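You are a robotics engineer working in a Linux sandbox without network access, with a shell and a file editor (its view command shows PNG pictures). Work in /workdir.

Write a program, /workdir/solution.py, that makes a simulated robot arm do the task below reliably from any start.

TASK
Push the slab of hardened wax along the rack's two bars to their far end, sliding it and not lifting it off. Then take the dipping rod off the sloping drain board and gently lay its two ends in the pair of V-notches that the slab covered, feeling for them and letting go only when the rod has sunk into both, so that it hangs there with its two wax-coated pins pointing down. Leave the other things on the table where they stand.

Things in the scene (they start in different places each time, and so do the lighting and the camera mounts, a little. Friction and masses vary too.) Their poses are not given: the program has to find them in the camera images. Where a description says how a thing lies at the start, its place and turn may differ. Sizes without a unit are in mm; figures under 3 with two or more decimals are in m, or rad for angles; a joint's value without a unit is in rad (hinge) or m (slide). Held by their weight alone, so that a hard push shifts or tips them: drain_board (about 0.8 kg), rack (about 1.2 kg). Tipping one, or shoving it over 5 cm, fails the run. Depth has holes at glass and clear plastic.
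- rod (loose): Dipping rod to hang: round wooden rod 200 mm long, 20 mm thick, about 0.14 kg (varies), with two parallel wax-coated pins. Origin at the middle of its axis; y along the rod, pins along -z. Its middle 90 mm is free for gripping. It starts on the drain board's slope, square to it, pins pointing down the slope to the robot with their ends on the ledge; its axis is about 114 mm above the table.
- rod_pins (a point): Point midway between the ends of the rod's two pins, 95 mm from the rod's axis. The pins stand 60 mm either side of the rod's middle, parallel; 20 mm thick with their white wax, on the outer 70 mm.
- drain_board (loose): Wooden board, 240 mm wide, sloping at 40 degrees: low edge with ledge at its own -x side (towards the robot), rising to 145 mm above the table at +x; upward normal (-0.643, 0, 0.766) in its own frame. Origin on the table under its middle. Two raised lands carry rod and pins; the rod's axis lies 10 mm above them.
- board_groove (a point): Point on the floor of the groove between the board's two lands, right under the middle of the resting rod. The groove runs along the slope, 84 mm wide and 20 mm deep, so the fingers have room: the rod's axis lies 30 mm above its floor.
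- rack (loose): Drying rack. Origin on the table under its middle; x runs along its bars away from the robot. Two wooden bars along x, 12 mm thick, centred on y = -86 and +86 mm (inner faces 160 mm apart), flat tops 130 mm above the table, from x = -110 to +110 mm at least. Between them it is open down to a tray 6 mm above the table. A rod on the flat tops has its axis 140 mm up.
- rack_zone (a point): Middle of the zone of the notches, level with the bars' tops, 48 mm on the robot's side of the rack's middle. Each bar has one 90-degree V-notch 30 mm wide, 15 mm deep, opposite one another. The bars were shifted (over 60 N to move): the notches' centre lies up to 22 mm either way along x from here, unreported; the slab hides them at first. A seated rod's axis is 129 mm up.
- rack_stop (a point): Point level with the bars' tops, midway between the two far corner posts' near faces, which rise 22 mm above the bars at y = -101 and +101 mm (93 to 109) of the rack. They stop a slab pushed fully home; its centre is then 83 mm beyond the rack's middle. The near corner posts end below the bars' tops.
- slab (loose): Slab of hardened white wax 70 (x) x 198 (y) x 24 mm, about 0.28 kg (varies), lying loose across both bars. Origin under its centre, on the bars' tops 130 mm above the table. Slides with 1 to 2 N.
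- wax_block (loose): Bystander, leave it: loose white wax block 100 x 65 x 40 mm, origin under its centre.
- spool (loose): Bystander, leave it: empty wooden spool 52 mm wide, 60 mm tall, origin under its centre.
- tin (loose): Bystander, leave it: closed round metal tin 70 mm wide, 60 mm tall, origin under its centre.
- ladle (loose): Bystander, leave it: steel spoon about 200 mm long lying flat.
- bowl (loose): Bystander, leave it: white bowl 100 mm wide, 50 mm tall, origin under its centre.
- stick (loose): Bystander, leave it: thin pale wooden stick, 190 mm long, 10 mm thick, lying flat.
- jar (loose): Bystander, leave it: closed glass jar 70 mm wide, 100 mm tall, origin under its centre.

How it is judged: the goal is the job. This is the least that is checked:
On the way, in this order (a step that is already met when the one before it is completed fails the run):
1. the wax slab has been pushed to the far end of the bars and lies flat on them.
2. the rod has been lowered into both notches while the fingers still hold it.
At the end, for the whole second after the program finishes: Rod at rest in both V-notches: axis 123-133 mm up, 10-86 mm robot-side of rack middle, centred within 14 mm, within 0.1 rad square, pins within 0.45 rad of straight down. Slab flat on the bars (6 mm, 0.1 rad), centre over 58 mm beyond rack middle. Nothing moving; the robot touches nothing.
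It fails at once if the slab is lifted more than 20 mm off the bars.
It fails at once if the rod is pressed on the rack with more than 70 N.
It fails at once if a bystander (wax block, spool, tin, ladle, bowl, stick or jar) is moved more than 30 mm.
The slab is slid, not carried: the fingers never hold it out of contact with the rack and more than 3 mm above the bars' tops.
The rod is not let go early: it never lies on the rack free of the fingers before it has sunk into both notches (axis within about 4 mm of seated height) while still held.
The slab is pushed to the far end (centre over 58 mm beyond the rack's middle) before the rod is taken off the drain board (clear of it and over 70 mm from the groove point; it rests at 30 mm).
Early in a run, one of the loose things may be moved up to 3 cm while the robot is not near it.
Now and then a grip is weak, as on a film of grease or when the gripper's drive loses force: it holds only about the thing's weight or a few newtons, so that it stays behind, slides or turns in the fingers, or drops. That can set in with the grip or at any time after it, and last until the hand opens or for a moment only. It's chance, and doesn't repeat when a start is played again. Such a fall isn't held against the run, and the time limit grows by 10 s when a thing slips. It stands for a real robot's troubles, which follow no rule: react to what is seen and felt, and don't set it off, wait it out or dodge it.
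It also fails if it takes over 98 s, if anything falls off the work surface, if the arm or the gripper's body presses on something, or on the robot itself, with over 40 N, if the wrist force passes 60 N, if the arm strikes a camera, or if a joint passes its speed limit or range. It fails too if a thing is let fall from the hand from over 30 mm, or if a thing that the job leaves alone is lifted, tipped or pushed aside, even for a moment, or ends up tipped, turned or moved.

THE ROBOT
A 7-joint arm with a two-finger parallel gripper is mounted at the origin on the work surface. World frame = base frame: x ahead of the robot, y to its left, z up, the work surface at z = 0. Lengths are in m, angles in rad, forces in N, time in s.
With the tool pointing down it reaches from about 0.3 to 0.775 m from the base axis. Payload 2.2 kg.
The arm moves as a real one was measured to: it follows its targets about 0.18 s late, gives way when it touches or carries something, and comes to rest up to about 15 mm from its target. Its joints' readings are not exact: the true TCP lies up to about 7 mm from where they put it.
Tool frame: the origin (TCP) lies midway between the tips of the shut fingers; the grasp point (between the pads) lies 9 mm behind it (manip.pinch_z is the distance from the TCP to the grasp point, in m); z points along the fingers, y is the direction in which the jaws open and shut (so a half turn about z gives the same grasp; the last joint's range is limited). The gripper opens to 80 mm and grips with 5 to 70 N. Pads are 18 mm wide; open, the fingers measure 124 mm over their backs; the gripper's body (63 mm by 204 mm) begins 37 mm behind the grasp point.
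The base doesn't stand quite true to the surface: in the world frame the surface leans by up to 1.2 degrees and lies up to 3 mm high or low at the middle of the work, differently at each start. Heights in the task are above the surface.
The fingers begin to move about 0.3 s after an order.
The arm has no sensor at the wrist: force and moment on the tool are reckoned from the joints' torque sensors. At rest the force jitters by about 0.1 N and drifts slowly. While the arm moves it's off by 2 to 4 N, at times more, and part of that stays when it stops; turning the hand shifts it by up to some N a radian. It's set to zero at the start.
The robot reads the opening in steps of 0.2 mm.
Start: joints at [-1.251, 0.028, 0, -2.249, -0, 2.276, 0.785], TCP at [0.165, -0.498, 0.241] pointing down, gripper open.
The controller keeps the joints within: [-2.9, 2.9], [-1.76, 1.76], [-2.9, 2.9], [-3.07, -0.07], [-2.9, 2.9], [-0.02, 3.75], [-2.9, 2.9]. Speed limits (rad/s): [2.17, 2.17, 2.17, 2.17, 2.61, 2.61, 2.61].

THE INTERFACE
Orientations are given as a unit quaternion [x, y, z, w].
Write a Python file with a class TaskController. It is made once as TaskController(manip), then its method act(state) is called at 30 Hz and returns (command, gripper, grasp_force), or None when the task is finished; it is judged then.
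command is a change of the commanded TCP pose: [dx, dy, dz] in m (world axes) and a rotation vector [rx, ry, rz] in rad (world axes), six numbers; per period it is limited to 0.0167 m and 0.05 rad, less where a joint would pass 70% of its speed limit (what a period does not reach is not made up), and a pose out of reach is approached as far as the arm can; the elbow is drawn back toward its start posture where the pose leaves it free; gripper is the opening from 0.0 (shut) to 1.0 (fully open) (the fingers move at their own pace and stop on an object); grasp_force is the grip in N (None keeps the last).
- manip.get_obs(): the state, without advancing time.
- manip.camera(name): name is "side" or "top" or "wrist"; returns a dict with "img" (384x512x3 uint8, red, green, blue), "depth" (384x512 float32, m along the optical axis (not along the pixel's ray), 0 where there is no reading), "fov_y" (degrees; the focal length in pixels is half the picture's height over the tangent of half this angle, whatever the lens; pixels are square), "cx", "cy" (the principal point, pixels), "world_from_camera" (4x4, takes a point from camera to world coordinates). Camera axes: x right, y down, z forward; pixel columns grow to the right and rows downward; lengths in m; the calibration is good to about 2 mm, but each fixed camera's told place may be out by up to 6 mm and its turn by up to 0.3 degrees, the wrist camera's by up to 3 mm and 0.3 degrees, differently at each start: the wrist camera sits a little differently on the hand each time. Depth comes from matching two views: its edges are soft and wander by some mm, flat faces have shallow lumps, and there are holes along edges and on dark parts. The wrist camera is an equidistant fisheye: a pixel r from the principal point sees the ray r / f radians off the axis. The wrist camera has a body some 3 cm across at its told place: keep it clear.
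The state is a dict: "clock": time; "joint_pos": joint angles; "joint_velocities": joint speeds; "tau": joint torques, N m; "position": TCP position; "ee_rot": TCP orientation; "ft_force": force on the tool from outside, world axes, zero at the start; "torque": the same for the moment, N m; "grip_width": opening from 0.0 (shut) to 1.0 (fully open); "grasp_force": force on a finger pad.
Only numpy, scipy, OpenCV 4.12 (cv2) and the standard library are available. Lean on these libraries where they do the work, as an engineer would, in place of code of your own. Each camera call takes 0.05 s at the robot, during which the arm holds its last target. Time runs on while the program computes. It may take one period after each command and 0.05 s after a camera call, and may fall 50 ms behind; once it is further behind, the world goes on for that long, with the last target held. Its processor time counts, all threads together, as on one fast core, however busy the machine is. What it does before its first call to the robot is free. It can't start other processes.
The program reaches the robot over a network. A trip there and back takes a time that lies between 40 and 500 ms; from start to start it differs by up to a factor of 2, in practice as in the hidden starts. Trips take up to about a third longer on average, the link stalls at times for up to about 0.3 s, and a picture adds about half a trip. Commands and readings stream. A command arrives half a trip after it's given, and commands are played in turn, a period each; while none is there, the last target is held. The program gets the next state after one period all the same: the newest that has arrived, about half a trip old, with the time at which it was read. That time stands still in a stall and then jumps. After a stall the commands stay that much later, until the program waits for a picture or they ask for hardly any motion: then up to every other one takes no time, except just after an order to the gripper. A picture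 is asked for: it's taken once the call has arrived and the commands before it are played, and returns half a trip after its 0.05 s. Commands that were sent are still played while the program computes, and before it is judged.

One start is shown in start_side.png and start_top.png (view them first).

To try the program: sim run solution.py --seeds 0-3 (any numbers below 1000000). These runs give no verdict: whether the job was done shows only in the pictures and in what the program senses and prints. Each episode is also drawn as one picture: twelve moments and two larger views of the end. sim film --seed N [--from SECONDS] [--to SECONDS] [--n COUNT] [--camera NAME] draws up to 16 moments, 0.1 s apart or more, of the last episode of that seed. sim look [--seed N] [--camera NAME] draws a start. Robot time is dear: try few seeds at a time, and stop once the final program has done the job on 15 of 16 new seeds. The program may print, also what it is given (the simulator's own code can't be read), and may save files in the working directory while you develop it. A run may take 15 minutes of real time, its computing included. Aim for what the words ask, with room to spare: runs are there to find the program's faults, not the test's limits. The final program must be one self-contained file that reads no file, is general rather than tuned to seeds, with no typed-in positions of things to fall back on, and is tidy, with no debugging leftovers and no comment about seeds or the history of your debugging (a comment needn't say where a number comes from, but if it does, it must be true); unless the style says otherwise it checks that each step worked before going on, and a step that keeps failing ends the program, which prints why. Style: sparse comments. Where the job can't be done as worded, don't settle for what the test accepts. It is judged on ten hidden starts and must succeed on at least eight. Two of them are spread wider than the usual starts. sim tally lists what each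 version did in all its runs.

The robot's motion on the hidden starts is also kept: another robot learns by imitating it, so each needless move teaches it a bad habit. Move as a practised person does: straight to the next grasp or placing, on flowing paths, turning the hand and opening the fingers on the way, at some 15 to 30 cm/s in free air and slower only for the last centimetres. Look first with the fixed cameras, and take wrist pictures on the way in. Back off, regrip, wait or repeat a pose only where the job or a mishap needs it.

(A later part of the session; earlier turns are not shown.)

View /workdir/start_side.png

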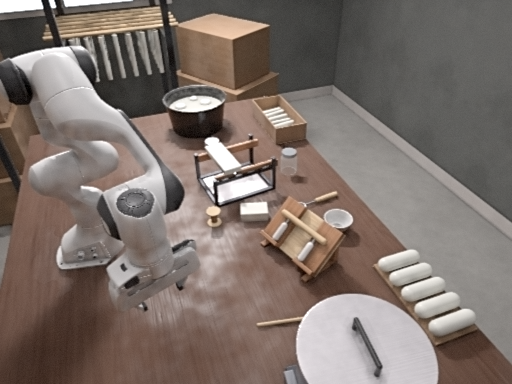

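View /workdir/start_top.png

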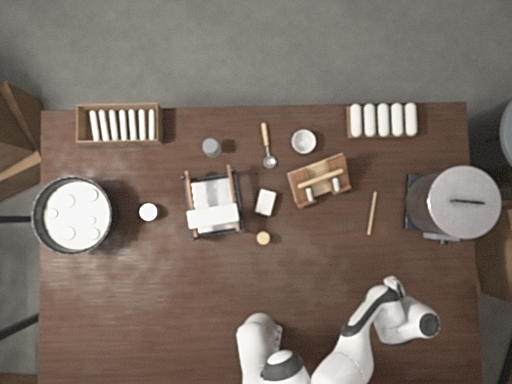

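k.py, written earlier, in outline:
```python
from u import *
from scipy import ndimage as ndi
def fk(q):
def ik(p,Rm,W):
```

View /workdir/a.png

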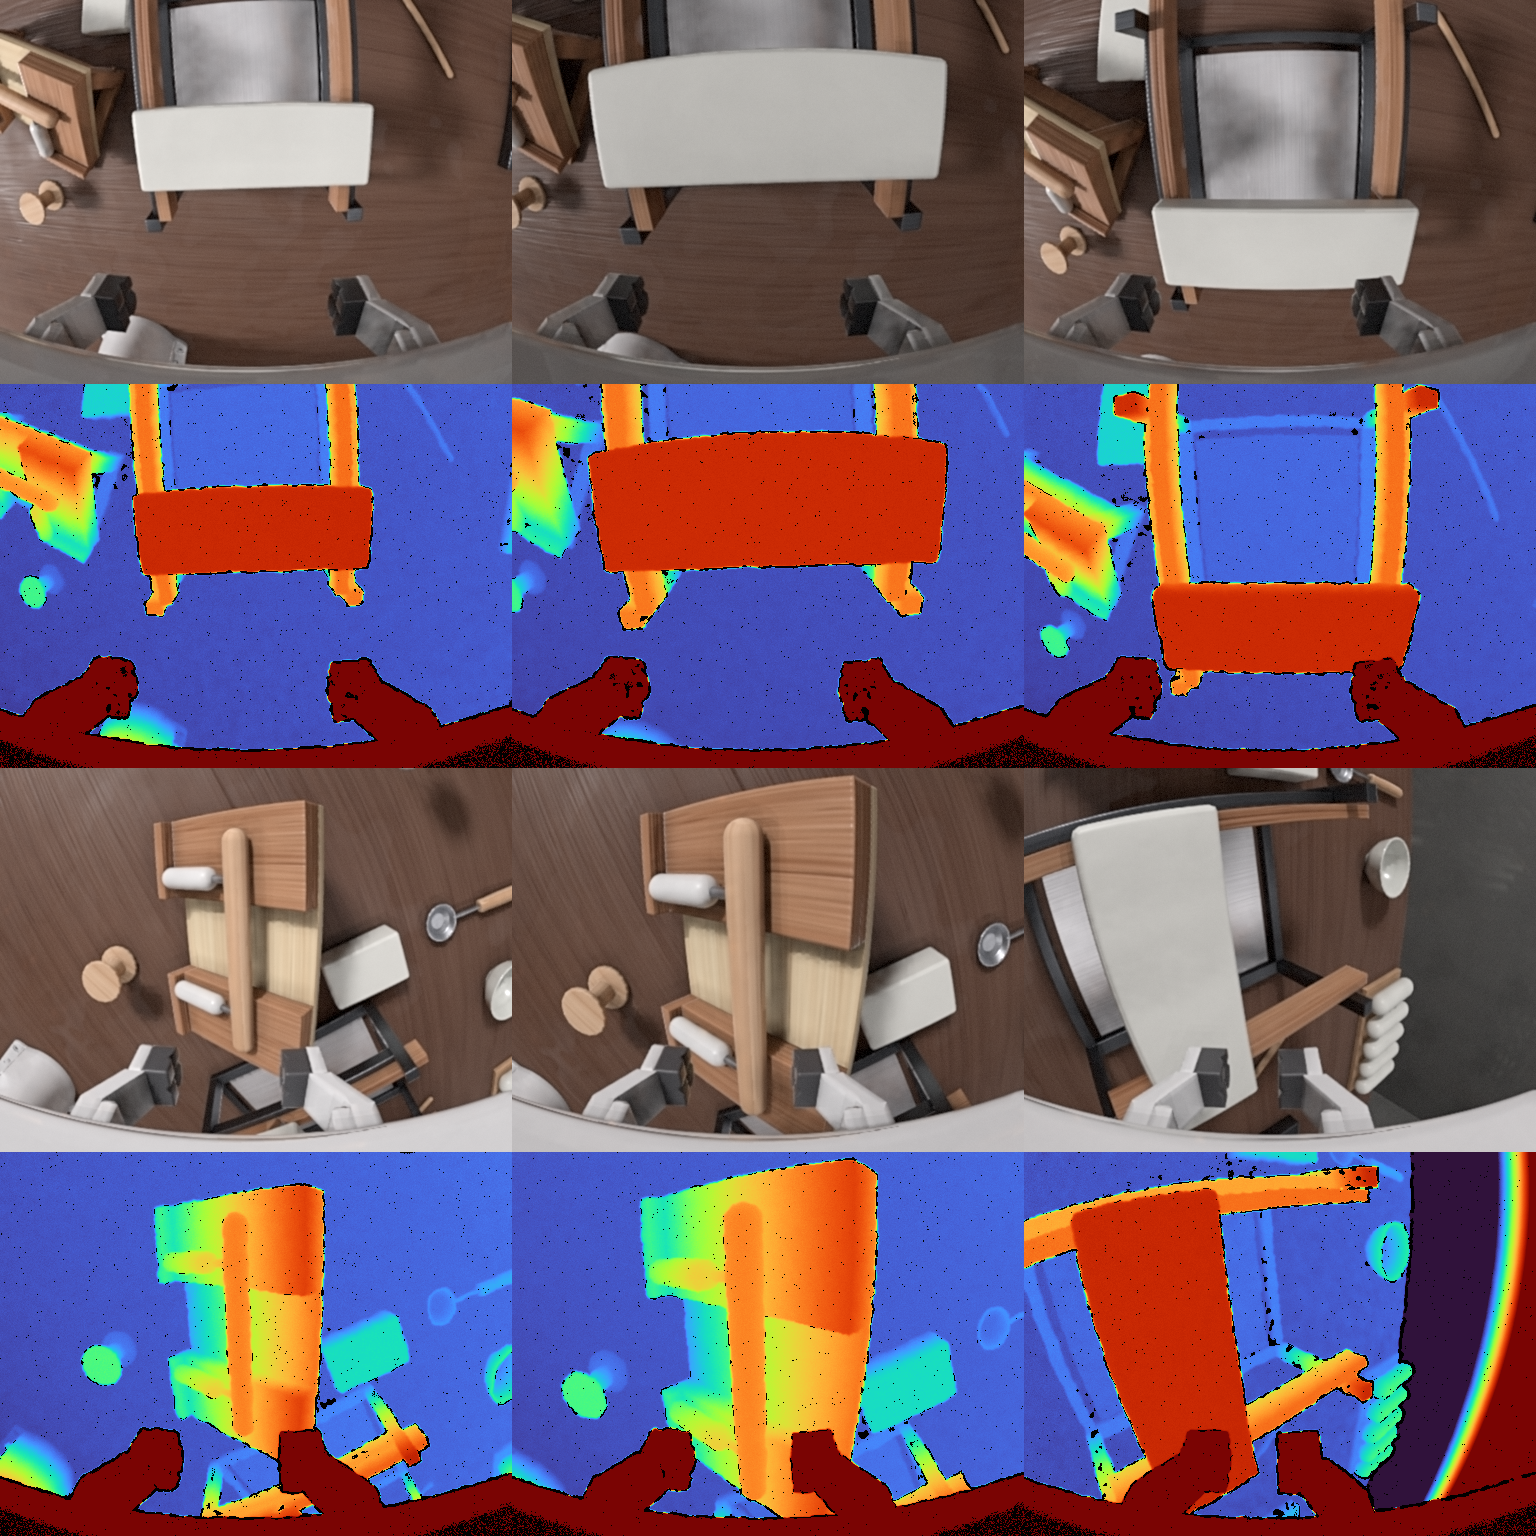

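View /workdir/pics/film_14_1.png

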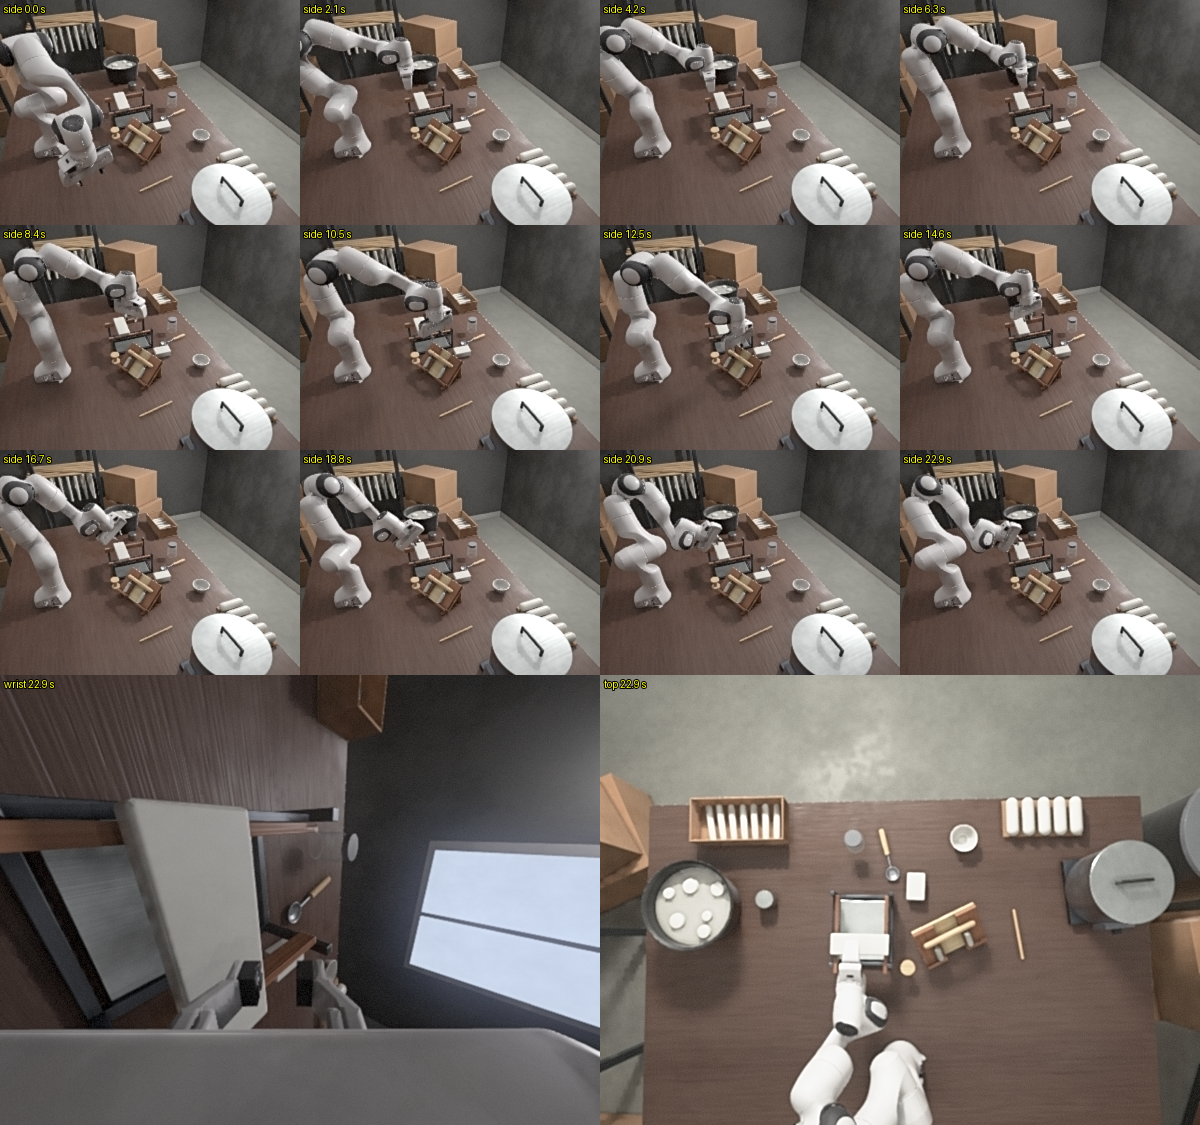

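```bash
cd /workdir; cat > idn.py <<'E'
from k import *
from scipy.optimize import least_squares
LO=np.array([-2.9,-1.76,-2.9,-3.07,-2.9,-.02,-2.9]);HI=np.array([2.9,1.76,2.9,-.07,2.9,3.75,2.9]);V=np.array([2.17]*4+[2.61]*3)
def step(q,dp,dr,lam,k,W,its,wr=1,mar=0.02):
    p,Rm,J=fk(q);pt=p+dp;Rt=R.from_rotvec(dr).as_matrix()@Rm;q0=q.copy();S=np.r_[1,1,1,wr,wr,wr]
    for i in range(its):
        if i: p,Rm,J=fk(q)
        e=np.r_[pt-p,cv2.Rodrigues(Rt@Rm.T)[0].ravel()]*S;J=J*S[:,None]
        dq=J.T@np.linalg.solve(J@J.T+lam**2*np.eye(6),e)
        if i==0:
            n=np.linalg.svd(J)[2][-1];dq+=n*(n@(W*(Q0-q)))*k
        q=np.clip(q+dq,LO+mar,HI-mar)
    s=min(1,1/(abs(q-q0)/(V*.7/30)).max()) if (q!=q0).any() else 1
    return q0+(q-q0)*s
def sim(log,*a):
    q=log[0][0]['joint_pos'].copy();p=log[0][0]['position'];r=R.from_quat(log[0][0]['ee_rot']);out=[]
    for st,pn,qn,g in log:
        rn=R.from_quat(qn);q=step(q,pn-p,(rn*r.inv()).as_rotvec(),*a);p,r=pn,rn;out.append(q)
    return np.array(out)
if __name__=='__main__':
  logs=[pickle.load(open(f'data/ex{s}.pkl','rb'))[0] for s in (0,1)]
  Q=[np.array([l[0]['joint_pos'] for l in log]) for log in logs]
  for W in (np.eye(7)[2],np.ones(7),np.array([0,1,1,1,1,1,0.]),np.array([0,0,1,0,1,0,0.])):
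    for its in (3,):
        f=lambda x:np.concatenate([(sim(l,x[0],x[1],W,its)[:490]-q[9:499]).ravel() for l,q in zip(logs,Q)])
        r=least_squares(f,[.02,.02],diff_step=.02,max_nfev=8);print(W,its,r.x,r.fun.std())
        if W.sum()==1:
          for l,q in zip(logs,Q):
            s=sim(l,*r.x,W,its)
            for i in range(470,605,15):print(i,s[i].round(2),q[i+9].round(2))
E
python3 idn.py
```

```text
[0. 0. 1. 0. 0. 0. 0.] 3 [0.0862 0.029 ] 0.023186654521539476
470 [-0.45 -0.24 -0.03 -2.85 -0.17  3.28 -0.65] [-0.43 -0.24 -0.04 -2.82 -0.16  3.22 -0.67]
485 [-0.48 -0.23 -0.   -2.86 -0.17  3.34 -0.66] [-0.51 -0.22  0.03 -2.85 -0.16  3.32 -0.67]
500 [-0.36 -0.21 -0.16 -2.86 -0.26  3.36 -0.65] [-0.41 -0.22 -0.1  -2.85 -0.23  3.33 -0.66]
515 [ 0.08 -0.16 -0.73 -2.85 -0.75  3.44 -0.5 ] [ 0.15 -0.21 -0.81 -2.84 -0.63  3.37 -0.59]
530 [ 0.08  0.01 -0.83 -2.76 -1.21  3.64 -0.26] [ 0.67 -0.26 -1.38 -2.8  -0.72  3.37 -0.72]
545 [-0.09  0.03 -0.67 -2.75 -1.25  3.66 -0.25] [ 0.74 -0.32 -1.44 -2.8  -0.63  3.34 -0.88]
560 [-0.22  0.03 -0.54 -2.75 -1.24  3.66 -0.25] [ 0.74 -0.32 -1.42 -2.8  -0.51  3.33 -0.98]
575 [-0.33  0.08 -0.43 -2.83 -0.98  3.73 -0.52] [ 0.9  -0.38 -1.6  -2.84 -0.45  3.52 -1.11]
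590 [-0.43  0.15 -0.35 -2.87 -0.83  3.73 -0.68] [ 1.03 -0.52 -1.77 -2.87 -0.41  3.69 -1.27]
470 [ 0.34 -0.32  0.04 -2.92  0.22  3.27 -0.95] [ 0.31 -0.3   0.05 -2.9   0.16  3.25 -0.88]
485 [ 0.37 -0.3   0.   -2.94  0.21  3.34 -0.94] [ 0.36 -0.29  0.01 -2.92  0.16  3.32 -0.89]
500 [ 0.3  -0.28  0.1  -2.94  0.26  3.36 -0.93] [ 0.3  -0.28  0.1  -2.92  0.23  3.34 -0.89]
515 [ 0.   -0.21  0.5  -2.92  0.56  3.43 -0.97] [-0.1  -0.24  0.64 -2.92  0.58  3.4  -0.92]
530 [-0.09 -0.1   0.7  -2.87  0.93  3.55 -1.14] [-0.6  -0.23  1.23 -2.87  0.81  3.42 -0.94]
545 [ 0.04 -0.07  0.58 -2.86  0.99  3.57 -1.19] [-0.68 -0.23  1.31 -2.86  0.79  3.42 -0.9 ]
560 [ 0.15 -0.07  0.47 -2.85  1.01  3.58 -1.2 ] [-0.69 -0.23  1.31 -2.86  0.73  3.42 -0.85]
575 [ 0.25  0.01  0.37 -2.92  0.78  3.73 -0.98] [-1.01 -0.23  1.63 -2.9   0.58  3.67 -0.67]
590 [ 0.33  0.08  0.29 -2.95  0.66  3.73 -0.86] [-1.1  -0.54  1.61 -2.95  0.04  3.73 -0.07]
[1. 1. 1. 1. 1. 1. 1.] 3 [0.08   0.0226] 0.23197814748216727
[0. 1. 1. 1. 1. 1. 0.] 3 [0.0765 0.0219] 0.019332124668850547
[0. 0. 1. 0. 1. 0. 0.] 3 [-0.0604  0.0242] 0.019805065015537696
```

```bash
cd /workdir; cat > idn2.py <<'E'
from idn import *
from scipy.signal import lfilter
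logs=[pickle.load(open(f'data/ex{s}.pkl','rb'))[0] for s in (0,1)]
Q=[np.array([l[0]['joint_pos'] for l in log]) for log in logs]
def lag(s):
    return lfilter([0]*5+[.25],[1,-.75],s-s[0],axis=0)+s[0]
import sys
its=int(sys.argv[1])
mk=lambda x:(x[0],1,np.r_[0,x[1:6],0],its,x[6])
f=lambda x:np.concatenate([(lag(sim(l,*mk(x)))-q)[:580].ravel() for l,q in zip(logs,Q)])
r=least_squares(f,[.02,.02,.02,.02,.02,.02,1],diff_step=.02,max_nfev=20,x_scale=[.02]*6+[1]);print(its,r.x,r.fun.std())
for l,q in zip(logs,Q):
    s=lag(sim(l,*mk(r.x)))
    for i in [60,250,*range(480,615,15)]:print(i,s[i].round(2),q[i].round(2))
E
for i in 1 3 8; do OMP_NUM_THREADS=1 python3 idn2.py $i > o$i & done; wait; cat o1 o3 o8
```

```text
1 [ 0.0001  0.0311  0.023   0.0218  0.0021  0.0248 -0.0054] 0.03531502472520776
60 [-0.79 -0.3   0.22 -2.46  0.08  2.16  0.25] [-0.78 -0.27  0.22 -2.44  0.04  2.17  0.31]
250 [-0.17 -0.11  0.21 -2.36  0.03  2.26 -0.07] [-0.17 -0.07  0.21 -2.33  0.02  2.26 -0.03]
480 [-0.46 -0.26 -0.02 -2.88 -0.19  3.3  -0.64] [-0.44 -0.23 -0.03 -2.83 -0.16  3.24 -0.67]
495 [-0.49 -0.25  0.   -2.89 -0.19  3.34 -0.64] [-0.51 -0.22  0.03 -2.85 -0.16  3.32 -0.67]
510 [-0.27 -0.23 -0.29 -2.89 -0.34  3.36 -0.64] [-0.39 -0.22 -0.13 -2.85 -0.26  3.33 -0.66]
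525 [ 0.34 -0.24 -1.02 -2.85 -0.66  3.38 -0.65] [ 0.19 -0.21 -0.86 -2.84 -0.65  3.37 -0.59]
540 [ 0.71 -0.38 -1.45 -2.82 -0.71  3.32 -0.88] [ 0.69 -0.27 -1.4  -2.8  -0.72  3.36 -0.74]
555 [ 0.72 -0.4  -1.46 -2.83 -0.65  3.31 -0.96] [ 0.74 -0.32 -1.44 -2.8  -0.62  3.34 -0.88]
570 [ 0.73 -0.4  -1.45 -2.84 -0.58  3.32 -1.02] [ 0.74 -0.32 -1.42 -2.8  -0.51  3.33 -0.98]
585 [ 0.92 -0.47 -1.68 -2.89 -0.5   3.57 -1.19] [ 0.91 -0.39 -1.62 -2.85 -0.45  3.54 -1.12]
600 [ 1.01 -0.6  -1.79 -2.91 -0.42  3.7  -1.37] [ 1.03 -0.52 -1.77 -2.87 -0.41  3.69 -1.27]
60 [-0.31 -0.58  0.49 -2.65  0.3   2.1   0.9 ] [-0.32 -0.6   0.49 -2.65  0.27  2.1   0.9 ]
250 [ 0.08 -0.18 -0.28 -2.45 -0.07  2.28 -0.87] [ 0.07 -0.13 -0.25 -2.39 -0.04  2.27 -0.8 ]
480 [ 0.32 -0.35  0.07 -2.98  0.2   3.31 -0.91] [ 0.32 -0.3   0.04 -2.91  0.16  3.27 -0.89]
495 [ 0.34 -0.34  0.06 -2.99  0.2   3.35 -0.91] [ 0.36 -0.29  0.01 -2.92  0.16  3.32 -0.89]
510 [ 0.23 -0.31  0.21 -2.99  0.29  3.38 -0.89] [ 0.28 -0.28  0.12 -2.92  0.25  3.34 -0.89]
525 [-0.14 -0.26  0.72 -2.95  0.6   3.43 -0.9 ] [-0.13 -0.24  0.69 -2.92  0.61  3.4  -0.93]
540 [-0.51 -0.25  1.19 -2.91  0.83  3.44 -0.89] [-0.62 -0.23  1.25 -2.87  0.81  3.42 -0.94]
555 [-0.55 -0.26  1.23 -2.91  0.82  3.44 -0.87] [-0.68 -0.23  1.31 -2.86  0.79  3.42 -0.9 ]
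570 [-0.57 -0.26  1.24 -2.92  0.79  3.46 -0.84] [-0.69 -0.23  1.31 -2.86  0.73  3.42 -0.85]
585 [-0.99 -0.24  1.67 -2.97  0.62  3.71 -0.63] [-1.04 -0.24  1.65 -2.91  0.55  3.69 -0.64]
600 [-1.17 -0.42  1.83 -3.01  0.37  3.73 -0.3 ] [-1.1  -0.55  1.61 -2.95  0.03  3.73 -0.06]
3 [ 0.034   0.0459  0.0219 -0.068  -0.0035  0.0164  1.2257] 0.02810751213280201
60 [-0.79 -0.29  0.22 -2.45  0.08  2.16  0.25] [-0.78 -0.27  0.22 -2.44  0.04  2.17  0.31]
250 [-0.18 -0.09  0.22 -2.35  0.03  2.25 -0.08] [-0.17 -0.07  0.21 -2.33  0.02  2.26 -0.03]
480 [-0.49 -0.23  0.   -2.85 -0.18  3.3  -0.64] [-0.44 -0.23 -0.03 -2.83 -0.16  3.24 -0.67]
495 [-0.51 -0.22  0.03 -2.87 -0.17  3.35 -0.65] [-0.51 -0.22  0.03 -2.85 -0.16  3.32 -0.67]
510 [-0.26 -0.2  -0.29 -2.86 -0.34  3.37 -0.63] [-0.39 -0.22 -0.13 -2.85 -0.26  3.33 -0.66]
525 [ 0.36 -0.22 -1.03 -2.82 -0.67  3.38 -0.61] [ 0.19 -0.21 -0.86 -2.84 -0.65  3.37 -0.59]
540 [ 0.73 -0.36 -1.45 -2.8  -0.7   3.32 -0.85] [ 0.69 -0.27 -1.4  -2.8  -0.72  3.36 -0.74]
555 [ 0.74 -0.38 -1.45 -2.8  -0.62  3.31 -0.94] [ 0.74 -0.32 -1.44 -2.8  -0.62  3.34 -0.88]
570 [ 0.75 -0.39 -1.44 -2.82 -0.53  3.32 -1.02] [ 0.74 -0.32 -1.42 -2.8  -0.51  3.33 -0.98]
585 [ 0.93 -0.47 -1.66 -2.86 -0.46  3.56 -1.19] [ 0.91 -0.39 -1.62 -2.85 -0.45  3.54 -1.12]
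600 [ 1.03 -0.59 -1.78 -2.88 -0.41  3.7  -1.34] [ 1.03 -0.52 -1.77 -2.87 -0.41  3.69 -1.27]
60 [-0.31 -0.54  0.48 -2.61  0.28  2.11  0.91] [-0.32 -0.6   0.49 -2.65  0.27  2.1   0.9 ]
250 [ 0.05 -0.14 -0.25 -2.4  -0.05  2.26 -0.88] [ 0.07 -0.13 -0.25 -2.39 -0.04  2.27 -0.8 ]
480 [ 0.36 -0.3   0.01 -2.92  0.21  3.3  -0.95] [ 0.32 -0.3   0.04 -2.91  0.16  3.27 -0.89]
495 [ 0.39 -0.29 -0.02 -2.94  0.2   3.35 -0.94] [ 0.36 -0.29  0.01 -2.92  0.16  3.32 -0.89]
510 [ 0.25 -0.27  0.16 -2.93  0.28  3.37 -0.92] [ 0.28 -0.28  0.12 -2.92  0.25  3.34 -0.89]
525 [-0.19 -0.21  0.74 -2.89  0.64  3.42 -0.97] [-0.13 -0.24  0.69 -2.92  0.61  3.4  -0.93]
540 [-0.62 -0.23  1.25 -2.85  0.85  3.43 -0.97] [-0.62 -0.23  1.25 -2.87  0.81  3.42 -0.94]
555 [-0.66 -0.25  1.29 -2.86  0.8   3.42 -0.9 ] [-0.68 -0.23  1.31 -2.86  0.79  3.42 -0.9 ]
570 [-0.68 -0.25  1.3  -2.87  0.74  3.44 -0.84] [-0.69 -0.23  1.31 -2.86  0.73  3.42 -0.85]
585 [-1.04 -0.27  1.66 -2.93  0.56  3.7  -0.62] [-1.04 -0.24  1.65 -2.91  0.55  3.69 -0.64]
600 [-1.2  -0.42  1.8  -2.97  0.36  3.73 -0.33] [-1.1  -0.55  1.61 -2.95  0.03  3.73 -0.06]
8 [-0.0038  0.0438  0.0217 -0.0153  0.0032  0.0132  0.4775] 0.028221177089811558
60 [-0.79 -0.29  0.22 -2.45  0.08  2.16  0.25] [-0.78 -0.27  0.22 -2.44  0.04  2.17  0.31]
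250 [-0.18 -0.09  0.22 -2.35  0.03  2.25 -0.08] [-0.17 -0.07  0.21 -2.33  0.02  2.26 -0.03]
480 [-0.49 -0.23  0.   -2.85 -0.18  3.3  -0.64] [-0.44 -0.23 -0.03 -2.83 -0.16  3.24 -0.67]
495 [-0.51 -0.22  0.03 -2.87 -0.17  3.35 -0.65] [-0.51 -0.22  0.03 -2.85 -0.16  3.32 -0.67]
510 [-0.26 -0.2  -0.29 -2.86 -0.34  3.37 -0.63] [-0.39 -0.22 -0.13 -2.85 -0.26  3.33 -0.66]
525 [ 0.36 -0.22 -1.03 -2.81 -0.67  3.38 -0.61] [ 0.19 -0.21 -0.86 -2.84 -0.65  3.37 -0.59]
540 [ 0.73 -0.36 -1.45 -2.79 -0.7   3.32 -0.85] [ 0.69 -0.27 -1.4  -2.8  -0.72  3.36 -0.74]
555 [ 0.75 -0.38 -1.46 -2.8  -0.61  3.31 -0.94] [ 0.74 -0.32 -1.44 -2.8  -0.62  3.34 -0.88]
570 [ 0.75 -0.39 -1.44 -2.81 -0.52  3.33 -1.02] [ 0.74 -0.32 -1.42 -2.8  -0.51  3.33 -0.98]
585 [ 0.94 -0.47 -1.67 -2.86 -0.45  3.57 -1.19] [ 0.91 -0.39 -1.62 -2.85 -0.45  3.54 -1.12]
600 [ 1.04 -0.59 -1.79 -2.88 -0.4   3.71 -1.34] [ 1.03 -0.52 -1.77 -2.87 -0.41  3.69 -1.27]
60 [-0.31 -0.54  0.48 -2.61  0.28  2.11  0.91] [-0.32 -0.6   0.49 -2.65  0.27  2.1   0.9 ]
250 [ 0.05 -0.14 -0.25 -2.4  -0.05  2.26 -0.88] [ 0.07 -0.13 -0.25 -2.39 -0.04  2.27 -0.8 ]
480 [ 0.36 -0.3   0.01 -2.92  0.21  3.3  -0.95] [ 0.32 -0.3   0.04 -2.91  0.16  3.27 -0.89]
495 [ 0.39 -0.29 -0.02 -2.94  0.2   3.35 -0.94] [ 0.36 -0.29  0.01 -2.92  0.16  3.32 -0.89]
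510 [ 0.25 -0.27  0.16 -2.93  0.28  3.37 -0.92] [ 0.28 -0.28  0.12 -2.92  0.25  3.34 -0.89]
525 [-0.19 -0.21  0.74 -2.89  0.64  3.42 -0.97] [-0.13 -0.24  0.69 -2.92  0.61  3.4  -0.93]
540 [-0.64 -0.23  1.28 -2.85  0.85  3.43 -0.97] [-0.62 -0.23  1.25 -2.87  0.81  3.42 -0.94]
555 [-0.68 -0.25  1.31 -2.86  0.8   3.42 -0.9 ] [-0.68 -0.23  1.31 -2.86  0.79  3.42 -0.9 ]
570 [-0.7  -0.25  1.32 -2.87  0.74  3.44 -0.84] [-0.69 -0.23  1.31 -2.86  0.73  3.42 -0.85]
585 [-1.09 -0.28  1.7  -2.93  0.53  3.7  -0.59] [-1.04 -0.24  1.65 -2.91  0.55  3.69 -0.64]
600 [-1.22 -0.46  1.82 -2.97  0.31  3.73 -0.28] [-1.1  -0.55  1.61 -2.95  0.03  3.73 -0.06]
```

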